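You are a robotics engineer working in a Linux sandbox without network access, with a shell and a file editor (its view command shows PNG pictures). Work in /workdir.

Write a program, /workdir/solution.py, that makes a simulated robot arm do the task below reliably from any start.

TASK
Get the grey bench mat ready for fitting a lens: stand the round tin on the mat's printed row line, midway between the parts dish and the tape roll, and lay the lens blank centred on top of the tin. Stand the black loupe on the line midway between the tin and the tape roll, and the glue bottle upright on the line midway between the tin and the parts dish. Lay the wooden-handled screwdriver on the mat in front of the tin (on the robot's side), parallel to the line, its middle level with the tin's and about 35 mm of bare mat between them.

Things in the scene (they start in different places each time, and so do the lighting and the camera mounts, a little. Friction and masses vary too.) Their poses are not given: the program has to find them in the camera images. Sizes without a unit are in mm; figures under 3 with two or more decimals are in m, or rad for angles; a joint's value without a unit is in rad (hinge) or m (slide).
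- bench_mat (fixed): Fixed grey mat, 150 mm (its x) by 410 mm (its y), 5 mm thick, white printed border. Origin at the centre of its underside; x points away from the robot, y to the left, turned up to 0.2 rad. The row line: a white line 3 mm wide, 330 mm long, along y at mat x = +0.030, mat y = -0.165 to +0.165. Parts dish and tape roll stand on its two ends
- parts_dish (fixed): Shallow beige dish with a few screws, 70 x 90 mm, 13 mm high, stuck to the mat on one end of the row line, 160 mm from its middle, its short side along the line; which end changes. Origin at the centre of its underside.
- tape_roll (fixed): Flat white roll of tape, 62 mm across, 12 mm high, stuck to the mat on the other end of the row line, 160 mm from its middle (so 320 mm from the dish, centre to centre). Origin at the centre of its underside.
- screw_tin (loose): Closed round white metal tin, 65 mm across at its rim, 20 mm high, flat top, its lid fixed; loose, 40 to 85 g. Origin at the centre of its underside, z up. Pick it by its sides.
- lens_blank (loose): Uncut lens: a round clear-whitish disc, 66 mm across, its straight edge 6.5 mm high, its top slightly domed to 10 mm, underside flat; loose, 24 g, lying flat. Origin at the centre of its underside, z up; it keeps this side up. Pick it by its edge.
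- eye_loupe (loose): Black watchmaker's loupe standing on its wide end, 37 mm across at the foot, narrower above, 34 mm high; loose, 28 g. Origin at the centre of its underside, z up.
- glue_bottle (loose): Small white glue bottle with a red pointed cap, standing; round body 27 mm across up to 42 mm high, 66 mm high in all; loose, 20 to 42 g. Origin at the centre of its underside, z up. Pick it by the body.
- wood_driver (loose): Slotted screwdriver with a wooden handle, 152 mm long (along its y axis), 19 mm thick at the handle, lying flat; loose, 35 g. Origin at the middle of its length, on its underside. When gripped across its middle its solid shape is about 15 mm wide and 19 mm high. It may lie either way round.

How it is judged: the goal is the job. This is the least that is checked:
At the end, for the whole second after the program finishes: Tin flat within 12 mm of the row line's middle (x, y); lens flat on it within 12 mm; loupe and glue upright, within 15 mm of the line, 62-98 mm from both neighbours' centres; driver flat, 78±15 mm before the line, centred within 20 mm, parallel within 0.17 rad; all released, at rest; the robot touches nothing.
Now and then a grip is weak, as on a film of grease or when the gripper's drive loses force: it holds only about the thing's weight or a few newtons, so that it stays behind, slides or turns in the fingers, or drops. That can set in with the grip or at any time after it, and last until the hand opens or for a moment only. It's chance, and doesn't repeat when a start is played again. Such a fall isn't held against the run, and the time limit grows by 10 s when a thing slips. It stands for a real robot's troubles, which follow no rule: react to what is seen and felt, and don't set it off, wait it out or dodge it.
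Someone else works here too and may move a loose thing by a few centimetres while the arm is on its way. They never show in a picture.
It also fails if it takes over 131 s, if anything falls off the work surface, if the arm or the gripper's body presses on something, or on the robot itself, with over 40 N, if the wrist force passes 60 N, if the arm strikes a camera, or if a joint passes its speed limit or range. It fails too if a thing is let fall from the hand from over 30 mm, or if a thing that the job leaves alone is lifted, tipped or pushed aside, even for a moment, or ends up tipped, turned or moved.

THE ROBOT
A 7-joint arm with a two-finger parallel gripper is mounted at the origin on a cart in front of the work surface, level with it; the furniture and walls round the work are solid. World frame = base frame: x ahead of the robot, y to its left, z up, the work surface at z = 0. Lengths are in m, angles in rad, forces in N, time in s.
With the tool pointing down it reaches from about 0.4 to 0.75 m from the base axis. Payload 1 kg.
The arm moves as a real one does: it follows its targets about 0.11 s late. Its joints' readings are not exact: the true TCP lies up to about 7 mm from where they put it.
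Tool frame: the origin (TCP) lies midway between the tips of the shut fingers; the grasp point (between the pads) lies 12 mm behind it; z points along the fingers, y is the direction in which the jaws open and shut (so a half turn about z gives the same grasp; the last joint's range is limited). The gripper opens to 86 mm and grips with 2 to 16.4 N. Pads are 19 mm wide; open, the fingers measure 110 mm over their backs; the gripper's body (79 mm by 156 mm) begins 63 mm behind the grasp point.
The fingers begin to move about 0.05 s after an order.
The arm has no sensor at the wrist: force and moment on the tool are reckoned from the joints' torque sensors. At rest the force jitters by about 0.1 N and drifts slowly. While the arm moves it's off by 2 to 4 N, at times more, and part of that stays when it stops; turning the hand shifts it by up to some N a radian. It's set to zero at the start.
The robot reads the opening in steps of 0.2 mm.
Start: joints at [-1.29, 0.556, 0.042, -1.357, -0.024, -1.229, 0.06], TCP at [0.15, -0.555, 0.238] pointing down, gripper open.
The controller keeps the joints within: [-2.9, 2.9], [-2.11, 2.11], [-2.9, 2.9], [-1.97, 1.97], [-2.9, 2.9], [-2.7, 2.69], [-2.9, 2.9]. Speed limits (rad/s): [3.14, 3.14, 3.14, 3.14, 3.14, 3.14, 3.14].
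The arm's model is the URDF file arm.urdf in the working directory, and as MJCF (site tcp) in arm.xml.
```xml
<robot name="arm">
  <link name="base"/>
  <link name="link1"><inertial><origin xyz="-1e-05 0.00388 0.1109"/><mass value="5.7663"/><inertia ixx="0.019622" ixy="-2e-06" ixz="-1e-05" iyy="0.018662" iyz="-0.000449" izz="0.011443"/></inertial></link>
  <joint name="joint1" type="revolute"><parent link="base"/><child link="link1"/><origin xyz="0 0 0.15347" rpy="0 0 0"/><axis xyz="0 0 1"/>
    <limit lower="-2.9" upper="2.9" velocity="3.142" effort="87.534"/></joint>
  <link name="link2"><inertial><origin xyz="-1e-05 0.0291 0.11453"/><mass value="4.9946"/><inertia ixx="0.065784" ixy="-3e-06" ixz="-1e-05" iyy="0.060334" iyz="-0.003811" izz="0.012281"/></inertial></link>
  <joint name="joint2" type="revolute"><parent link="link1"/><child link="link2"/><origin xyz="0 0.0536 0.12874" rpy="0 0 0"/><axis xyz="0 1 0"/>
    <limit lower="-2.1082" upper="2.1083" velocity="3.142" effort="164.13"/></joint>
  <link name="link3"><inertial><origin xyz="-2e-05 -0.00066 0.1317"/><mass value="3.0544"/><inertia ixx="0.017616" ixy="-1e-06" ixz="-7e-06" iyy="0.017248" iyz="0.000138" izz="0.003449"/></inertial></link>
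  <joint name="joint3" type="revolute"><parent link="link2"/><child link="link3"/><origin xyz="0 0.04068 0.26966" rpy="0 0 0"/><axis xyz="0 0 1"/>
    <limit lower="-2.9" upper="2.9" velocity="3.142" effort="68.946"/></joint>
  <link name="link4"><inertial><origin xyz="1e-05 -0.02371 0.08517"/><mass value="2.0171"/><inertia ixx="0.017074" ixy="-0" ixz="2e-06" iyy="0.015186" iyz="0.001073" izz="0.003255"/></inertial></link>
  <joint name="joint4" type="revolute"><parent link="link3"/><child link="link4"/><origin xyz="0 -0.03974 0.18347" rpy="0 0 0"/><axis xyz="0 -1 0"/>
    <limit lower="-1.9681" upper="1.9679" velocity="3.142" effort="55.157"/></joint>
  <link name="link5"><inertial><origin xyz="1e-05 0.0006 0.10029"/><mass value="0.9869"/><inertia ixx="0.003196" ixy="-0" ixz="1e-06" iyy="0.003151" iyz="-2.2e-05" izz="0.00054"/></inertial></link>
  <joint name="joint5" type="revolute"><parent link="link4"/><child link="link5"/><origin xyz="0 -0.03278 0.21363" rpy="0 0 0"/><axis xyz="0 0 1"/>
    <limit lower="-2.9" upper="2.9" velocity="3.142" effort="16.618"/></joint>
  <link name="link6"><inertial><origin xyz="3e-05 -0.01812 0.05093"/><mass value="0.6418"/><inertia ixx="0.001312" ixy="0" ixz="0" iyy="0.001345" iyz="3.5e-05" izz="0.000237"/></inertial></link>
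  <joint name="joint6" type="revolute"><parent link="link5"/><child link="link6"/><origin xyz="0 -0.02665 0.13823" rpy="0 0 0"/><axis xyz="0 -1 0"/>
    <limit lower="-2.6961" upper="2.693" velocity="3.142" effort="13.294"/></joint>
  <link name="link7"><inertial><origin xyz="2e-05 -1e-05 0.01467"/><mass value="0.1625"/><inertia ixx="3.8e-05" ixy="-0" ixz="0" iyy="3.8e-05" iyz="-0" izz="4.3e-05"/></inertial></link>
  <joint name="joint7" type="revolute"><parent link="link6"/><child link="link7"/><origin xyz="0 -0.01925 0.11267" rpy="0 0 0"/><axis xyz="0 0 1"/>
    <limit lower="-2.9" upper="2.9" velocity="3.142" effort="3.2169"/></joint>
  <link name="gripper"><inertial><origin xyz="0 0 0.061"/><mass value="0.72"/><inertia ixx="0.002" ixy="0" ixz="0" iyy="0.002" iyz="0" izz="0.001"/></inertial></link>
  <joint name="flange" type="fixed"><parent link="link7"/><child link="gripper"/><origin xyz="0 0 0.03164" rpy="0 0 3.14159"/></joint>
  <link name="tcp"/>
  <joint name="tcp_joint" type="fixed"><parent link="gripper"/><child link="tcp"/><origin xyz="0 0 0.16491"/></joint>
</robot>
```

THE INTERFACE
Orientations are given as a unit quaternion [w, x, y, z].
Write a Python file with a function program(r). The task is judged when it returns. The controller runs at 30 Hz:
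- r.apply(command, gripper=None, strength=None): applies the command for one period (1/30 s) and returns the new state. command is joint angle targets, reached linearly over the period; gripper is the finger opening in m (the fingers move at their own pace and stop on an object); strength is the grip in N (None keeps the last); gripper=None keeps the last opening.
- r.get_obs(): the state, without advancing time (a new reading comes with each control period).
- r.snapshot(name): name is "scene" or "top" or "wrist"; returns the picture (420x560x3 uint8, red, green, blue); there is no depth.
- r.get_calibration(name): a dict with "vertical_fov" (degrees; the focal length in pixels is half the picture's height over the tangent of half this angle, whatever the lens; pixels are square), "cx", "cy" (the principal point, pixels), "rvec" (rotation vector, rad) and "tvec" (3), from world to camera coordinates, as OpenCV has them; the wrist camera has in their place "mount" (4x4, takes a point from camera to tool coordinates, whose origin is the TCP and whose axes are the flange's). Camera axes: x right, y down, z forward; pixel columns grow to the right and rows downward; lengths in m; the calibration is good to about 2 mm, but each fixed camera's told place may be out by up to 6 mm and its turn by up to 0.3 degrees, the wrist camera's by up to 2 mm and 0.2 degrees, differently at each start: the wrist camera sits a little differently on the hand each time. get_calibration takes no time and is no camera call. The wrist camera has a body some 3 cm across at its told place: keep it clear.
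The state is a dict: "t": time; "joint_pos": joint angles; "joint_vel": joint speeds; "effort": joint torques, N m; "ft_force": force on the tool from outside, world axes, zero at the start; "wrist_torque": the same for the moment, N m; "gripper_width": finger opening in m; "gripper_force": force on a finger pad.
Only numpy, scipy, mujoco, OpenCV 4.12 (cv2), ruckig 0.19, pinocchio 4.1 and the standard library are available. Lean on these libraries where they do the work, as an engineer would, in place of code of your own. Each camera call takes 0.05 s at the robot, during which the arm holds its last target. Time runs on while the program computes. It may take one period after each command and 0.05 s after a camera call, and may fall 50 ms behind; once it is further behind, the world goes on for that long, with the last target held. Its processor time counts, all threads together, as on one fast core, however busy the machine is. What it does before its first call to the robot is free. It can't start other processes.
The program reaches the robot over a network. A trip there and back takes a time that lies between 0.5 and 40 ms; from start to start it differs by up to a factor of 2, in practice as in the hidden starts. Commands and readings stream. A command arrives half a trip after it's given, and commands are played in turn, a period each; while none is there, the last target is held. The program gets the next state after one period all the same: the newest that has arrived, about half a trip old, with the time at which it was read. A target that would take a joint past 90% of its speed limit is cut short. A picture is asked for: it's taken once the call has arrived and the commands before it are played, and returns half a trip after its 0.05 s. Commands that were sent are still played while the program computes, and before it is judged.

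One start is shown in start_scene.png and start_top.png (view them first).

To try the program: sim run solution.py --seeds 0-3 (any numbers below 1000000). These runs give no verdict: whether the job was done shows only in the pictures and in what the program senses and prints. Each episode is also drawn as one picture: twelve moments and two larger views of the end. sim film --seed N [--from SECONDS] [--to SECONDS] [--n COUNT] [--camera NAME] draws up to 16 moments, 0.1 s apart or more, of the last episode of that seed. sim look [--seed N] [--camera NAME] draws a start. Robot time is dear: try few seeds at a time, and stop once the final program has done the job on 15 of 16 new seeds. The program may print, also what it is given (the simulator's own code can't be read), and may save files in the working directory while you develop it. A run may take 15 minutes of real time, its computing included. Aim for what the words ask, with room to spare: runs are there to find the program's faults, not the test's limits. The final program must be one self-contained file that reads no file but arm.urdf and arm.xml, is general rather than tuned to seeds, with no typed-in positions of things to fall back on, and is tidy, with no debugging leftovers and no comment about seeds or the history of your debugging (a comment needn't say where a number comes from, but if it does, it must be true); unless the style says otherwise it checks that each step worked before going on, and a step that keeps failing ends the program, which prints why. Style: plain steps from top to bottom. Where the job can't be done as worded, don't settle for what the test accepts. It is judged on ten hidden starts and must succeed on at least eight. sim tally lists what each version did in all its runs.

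```bash
cd /workdir; ls -la; cat arm.xml; sim --help; nproc
```

View /workdir/start_scene.png

View /workdir/start_top.png

```text
total 748
drwxr-xr-x  3 agent agent   4096 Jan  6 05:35 .
drwxr-xr-x 23 root  root    4096 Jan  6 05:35 ..
-rw-r--r--  1 agent agent   3485 Jan  1  1970 arm.urdf
-rw-r--r--  1 agent agent   2420 Jan  1  1970 arm.xml
drwxr-xr-x  2 agent agent   4096 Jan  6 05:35 pics
-rw-r--r--  1 agent agent 372977 Jan  1  1970 start_scene.png
-rw-r--r--  1 agent agent 367063 Jan  1  1970 start_top.png
<mujoco model="arm">
  <compiler angle="radian" eulerseq="XYZ"/>
  <worldbody>
    <body name="link1" pos="0 0 0.15347" euler="0 0 0">
      <joint name="joint1" axis="0 0 1" range="-2.9 2.9" armature="1.2"/>
      <inertial pos="-1e-05 0.00388 0.1109" mass="5.7663" fullinertia="0.019622 0.018662 0.011443 -2e-06 -1e-05 -0.000449"/>
      <body name="link2" pos="0 0.0536 0.12874" euler="0 0 0">
        <joint name="joint2" axis="0 1 0" range="-2.1082 2.1083" armature="2.99"/>
        <inertial pos="-1e-05 0.0291 0.11453" mass="4.9946" fullinertia="0.065784 0.060334 0.012281 -3e-06 -1e-05 -0.003811"/>
        <body name="link3" pos="0 0.04068 0.26966" euler="0 0 0">
          <joint name="joint3" axis="0 0 1" range="-2.9 2.9" armature="0.602"/>
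          <inertial pos="-2e-05 -0.00066 0.1317" mass="3.0544" fullinertia="0.017616 0.017248 0.003449 -1e-06 -7e-06 0.000138"/>
          <body name="link4" pos="0 -0.03974 0.18347" euler="0 0 0">
            <joint name="joint4" axis="0 -1 0" range="-1.9681 1.9679" armature="0.567"/>
            <inertial pos="1e-05 -0.02371 0.08517" mass="2.0171" fullinertia="0.017074 0.015186 0.003255 -0 2e-06 0.001073"/>
            <body name="link5" pos="0 -0.03278 0.21363" euler="0 0 0">
              <joint name="joint5" axis="0 0 1" range="-2.9 2.9" armature="0.107"/>
              <inertial pos="1e-05 0.0006 0.10029" mass="0.9869" fullinertia="0.003196 0.003151 0.00054 -0 1e-06 -2.2e-05"/>
              <body name="link6" pos="0 -0.02665 0.13823" euler="0 0 0">
                <joint name="joint6" axis="0 -1 0" range="-2.6961 2.693" armature="0.075"/>
                <inertial pos="3e-05 -0.01812 0.05093" mass="0.6418" fullinertia="0.001312 0.001345 0.000237 0 0 3.5e-05"/>
                <body name="link7" pos="0 -0.01925 0.11267" euler="0 0 0">
                  <joint name="joint7" axis="0 0 1" range="-2.9 2.9" armature="0.00458"/>
                  <inertial pos="2e-05 -1e-05 0.01467" mass="0.1625" fullinertia="3.8e-05 3.8e-05 4.3e-05 -0 0 -0"/>
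                  <body name="gripper" pos="0 0 0.03164" euler="0 0 3.14159">
                    <inertial pos="0 0 0.061" mass="0.72" diaginertia="0.002 0.002 0.001"/>
                    <site name="tcp" pos="0 0 0.16491"/>
                  </body>
                </body>
              </body>
            </body>
          </body>
        </body>
      </body>
    </body>
  </worldbody>
</mujoco>usage: sim [-h] {run,look,film,tally} ...

positional arguments:
  {run,look,film,tally}

options:
  -h, --help            show this help message and exit
4
```

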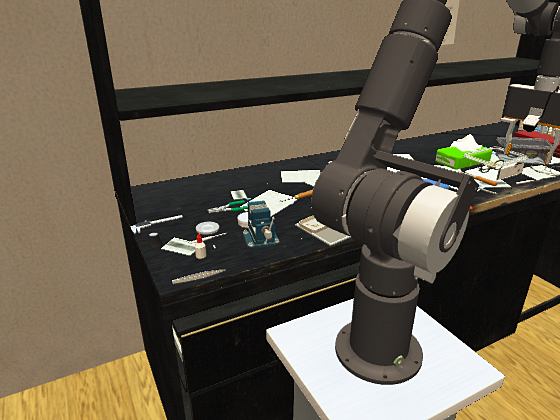

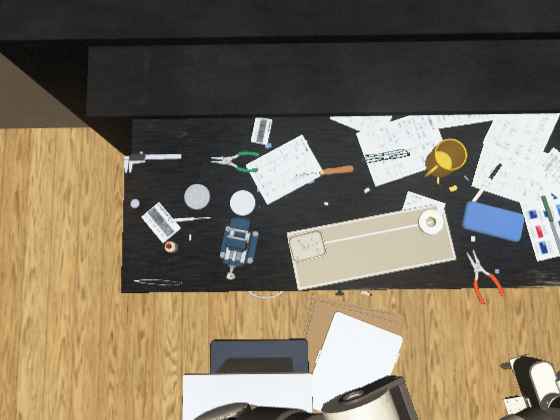

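```bash
cd /workdir; sim run --help; sim look --help; sim film --help; for s in 0 1 2 3 4 5; do sim look --seed $s --camera top; done; sim look --seed 0 --camera wrist; ls pics
```

```text
usage: sim run [-h] [--seeds SEEDS] [--film] program

positional arguments:
  program

options:
  -h, --help     show this help message and exit
  --seeds SEEDS
  --film
usage: sim look [-h] [--seed SEED] [--camera CAMERA]

options:
  -h, --help       show this help message and exit
  --seed SEED
  --camera CAMERA
usage: sim film [-h] [--seed SEED] [--from START] [--to STOP] [--n N]
                [--camera CAMERA]

options:
  -h, --help       show this help message and exit
  --seed SEED
  --from START
  --to STOP
  --n N
  --camera CAMERA
picture: /workdir/pics/look_1.png
picture: /workdir/pics/look_2.png
picture: /workdir/pics/look_3.png
picture: /workdir/pics/look_4.png
picture: /workdir/pics/look_5.png
picture: /workdir/pics/look_6.png
picture: /workdir/pics/look_7.png
look_1.png
look_2.png
look_3.png
look_4.png
look_5.png
look_6.png
look_7.png
```

```bash
cd /workdir; python3 -c "
import cv2,numpy as np
I=[cv2.imread(f'pics/look_{i}.png') for i in range(1,8)]
print([i.shape for i in I])
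I=[cv2.resize(i[90:320,100:560],None,fx=2,fy=2,interpolation=cv2.INTER_CUBIC) for i in I[:6]]
cv2.imwrite('m.png',np.vstack([np.hstack(I[k:k+2]) for k in (0,2,4)]))"
```

View /workdir/m.png

View /workdir/pics/look_7.png

```text
[(420, 560, 3), (420, 560, 3), (420, 560, 3), (420, 560, 3), (420, 560, 3), (420, 560, 3), (420, 560, 3)]
```

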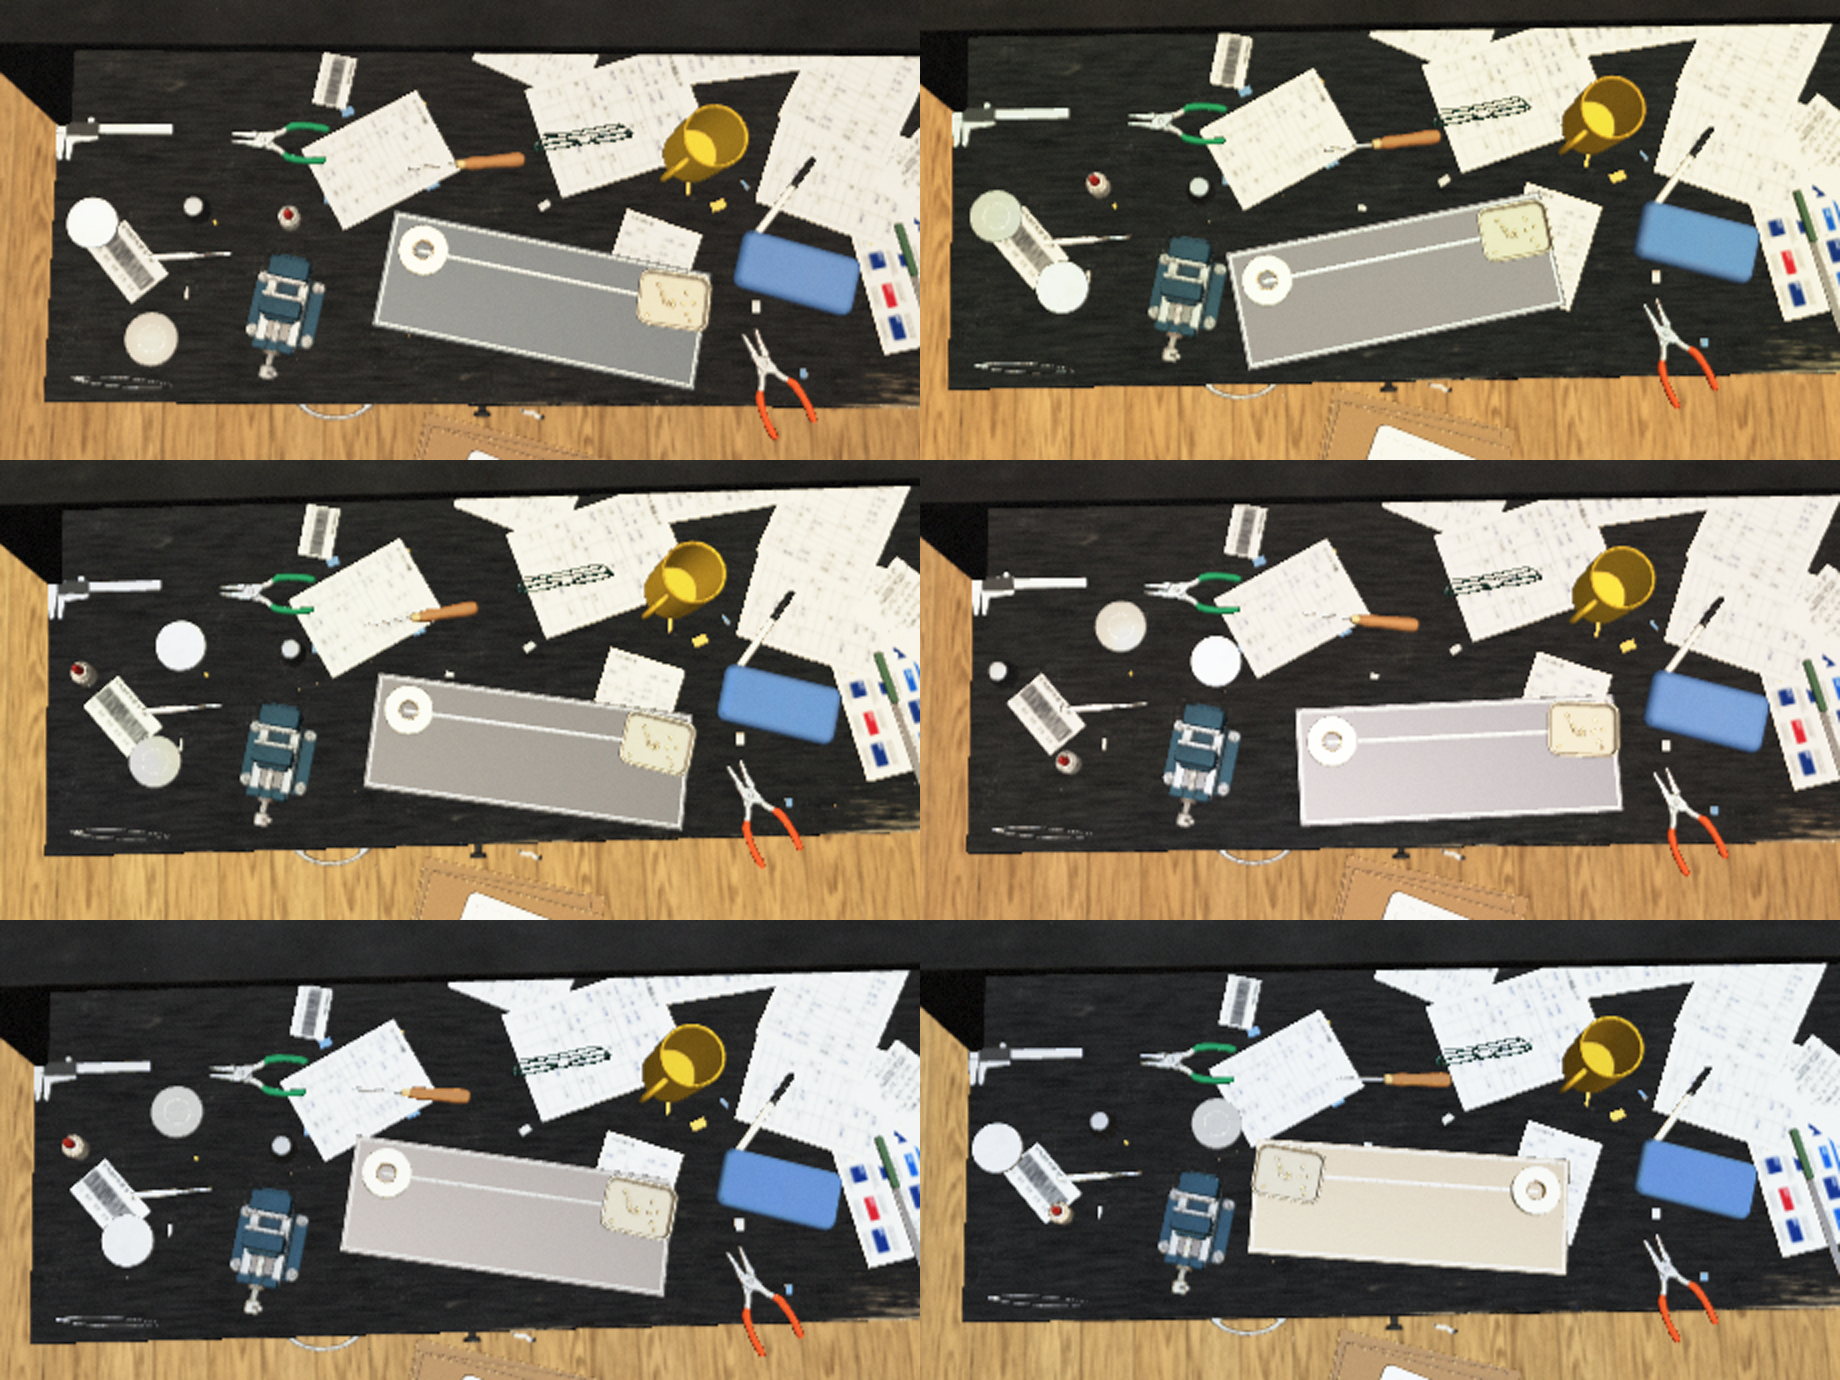

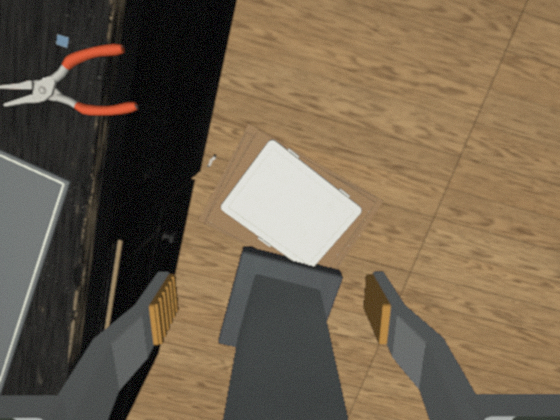

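```bash
cd /workdir; mkdir -p d; cat > p0.py <<'E'
import numpy as np, pickle, time
def program(r):
    np.set_printoptions(precision=4,suppress=True)
    D={}
    for n in ("scene","top","wrist"):
        c=r.get_calibration(n); print(n,c); D[n]=(c,r.snapshot(n))
    print(r.get_obs())
    pickle.dump(D,open(f'd/p0.pkl','wb'))
E
sim run p0.py --seeds 0; ls d pics
```

```text
seed 0: ran (1.49 s)
  peaks (forces smoothed over 0.04 s; joint_speed as a share of its limit): {'wrist_N': 0.17, 'joint_speed': 0.0}
  printed:
    scene {'vertical_fov': 52.43232300464678, 'cx': 281.5627461623725, 'cy': 210.6211547607624, 'rvec': array([ 1.1224, -1.9736,  1.2247]), 'tvec': array([0.1681, 0.2455, 0.7661])}
    top {'vertical_fov': 43.33374837440384, 'cx': 279.6001827148374, 'cy': 209.79200593274376, 'rvec': array([ 2.1469, -2.1409,  0.164 ]), 'tvec': array([-0.076 ,  0.557 ,  1.2693])}
    wrist {'vertical_fov': 61.503858380003045, 'cx': 276.7467969909714, 'cy': 215.52077378287927, 'mount': array([[ 0.0009, -0.9533, -0.3019,  0.0795],
           [ 1.    ,  0.001 , -0.0001,  0.0025],
           [ 0.0004, -0.3019,  0.9533, -0.1461],
           [ 0.    ,  0.    ,  0.    ,  1.    ]])}
    {'t': 0.1833, 'joint_pos': array([-1.2903,  0.5558,  0.0436, -1.3656, -0.0216, -1.2294,  0.0603]), 'joint_vel': array([-0.0035, -0.0007, -0.0017,  0.0016, -0.0027, -0.0004, -0.0006]), 'effort': array([  0.2917, -39.6476,  -1.4353,   8.9451,  -0.4491,  -0.0086,
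             0.0072]), 'ft_force': array([-0.3243, -0.035 ,  0.3143]), 'wrist_torque': array([-0.0272,  0.0578,  0.0112]), 'gripper_force': 0.0, 'gripper_width': 0.08551399999999999}
1 run
d:
p0.pkl

pics:
look_1.png
look_2.png
look_3.png
look_4.png
look_5.png
look_6.png
look_7.png
```

```bash
cd /workdir; cat > v.py <<'E'
import pickle,cv2,numpy as np,mujoco
np.set_printoptions(precision=3,suppress=True)
D=pickle.load(open('d/p0.pkl','rb'))
for n in ('top','scene'):
  c,im=D[n]; R=cv2.Rodrigues(np.array(c['rvec']))[0]; t=np.array(c['tvec']); print(n,-R.T@t,R)
  f=210/np.tan(np.radians(c['vertical_fov'])/2);K=np.array([[f,0,c['cx']],[0,f,c['cy']],[0,0,1]])
  A=np.array([[0,-.001,.9],[-.001,0,.6],[0,0,1]])
  H=K@np.c_[R[:,:2],t]@A
  o=cv2.warpPerspective(im,H,(1300,700),flags=cv2.INTER_CUBIC|cv2.WARP_INVERSE_MAP)[...,::-1].copy()
  for k in range(0,1300,100): cv2.line(o,(k,0),(k,700),(0,255,0),1);cv2.putText(o,f'{.6-k/1000:.1f}',(k,12),0,.4,(0,255,255))
  for k in range(0,700,100): cv2.line(o,(0,k),(1300,k),(0,255,0),1);cv2.putText(o,f'{.9-k/1000:.1f}',(0,k+12),0,.4,(0,255,255))
  cv2.imwrite(f'o_{n}.png',o)
m=mujoco.MjModel.from_xml_path('arm.xml');d=mujoco.MjData(m);d.qpos[:]=[-1.29, 0.556, 0.042, -1.357, -0.024, -1.229, 0.06];mujoco.mj_forward(m,d);print(d.site_xpos,d.site_xmat.reshape(3,3),d.xpos)
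E
python3 v.py; sim look --seed 0 --camera scene;python3 -c "
import cv2
cv2.imwrite('m.png',cv2.resize(cv2.imread('pics/look_8.png'),None,fx=2.5,fy=2.5,interpolation=cv2.INTER_CUBIC))"
```

View /workdir/o_top.png

View /workdir/m.png

```text
top [ 0.36  -0.072  1.339] [[ 0.003 -1.     0.002]
 [-0.989 -0.003 -0.15 ]
 [ 0.15  -0.002 -0.989]]
scene [-0.432  0.424  0.556] [[-0.497 -0.868 -0.026]
 [-0.362  0.234 -0.902]
 [ 0.789 -0.439 -0.43 ]]
[[ 0.15  -0.555  0.238]] [[ 0.261 -0.965 -0.   ]
 [-0.965 -0.261 -0.   ]
 [ 0.     0.    -1.   ]] [[ 0.     0.     0.   ]
 [ 0.     0.     0.153]
 [ 0.052  0.015  0.282]
 [ 0.13  -0.111  0.511]
 [ 0.119 -0.216  0.666]
 [ 0.152 -0.417  0.594]
 [ 0.168 -0.549  0.548]
 [ 0.15  -0.555  0.435]
 [ 0.15  -0.555  0.403]]
picture: /workdir/pics/look_8.png
```

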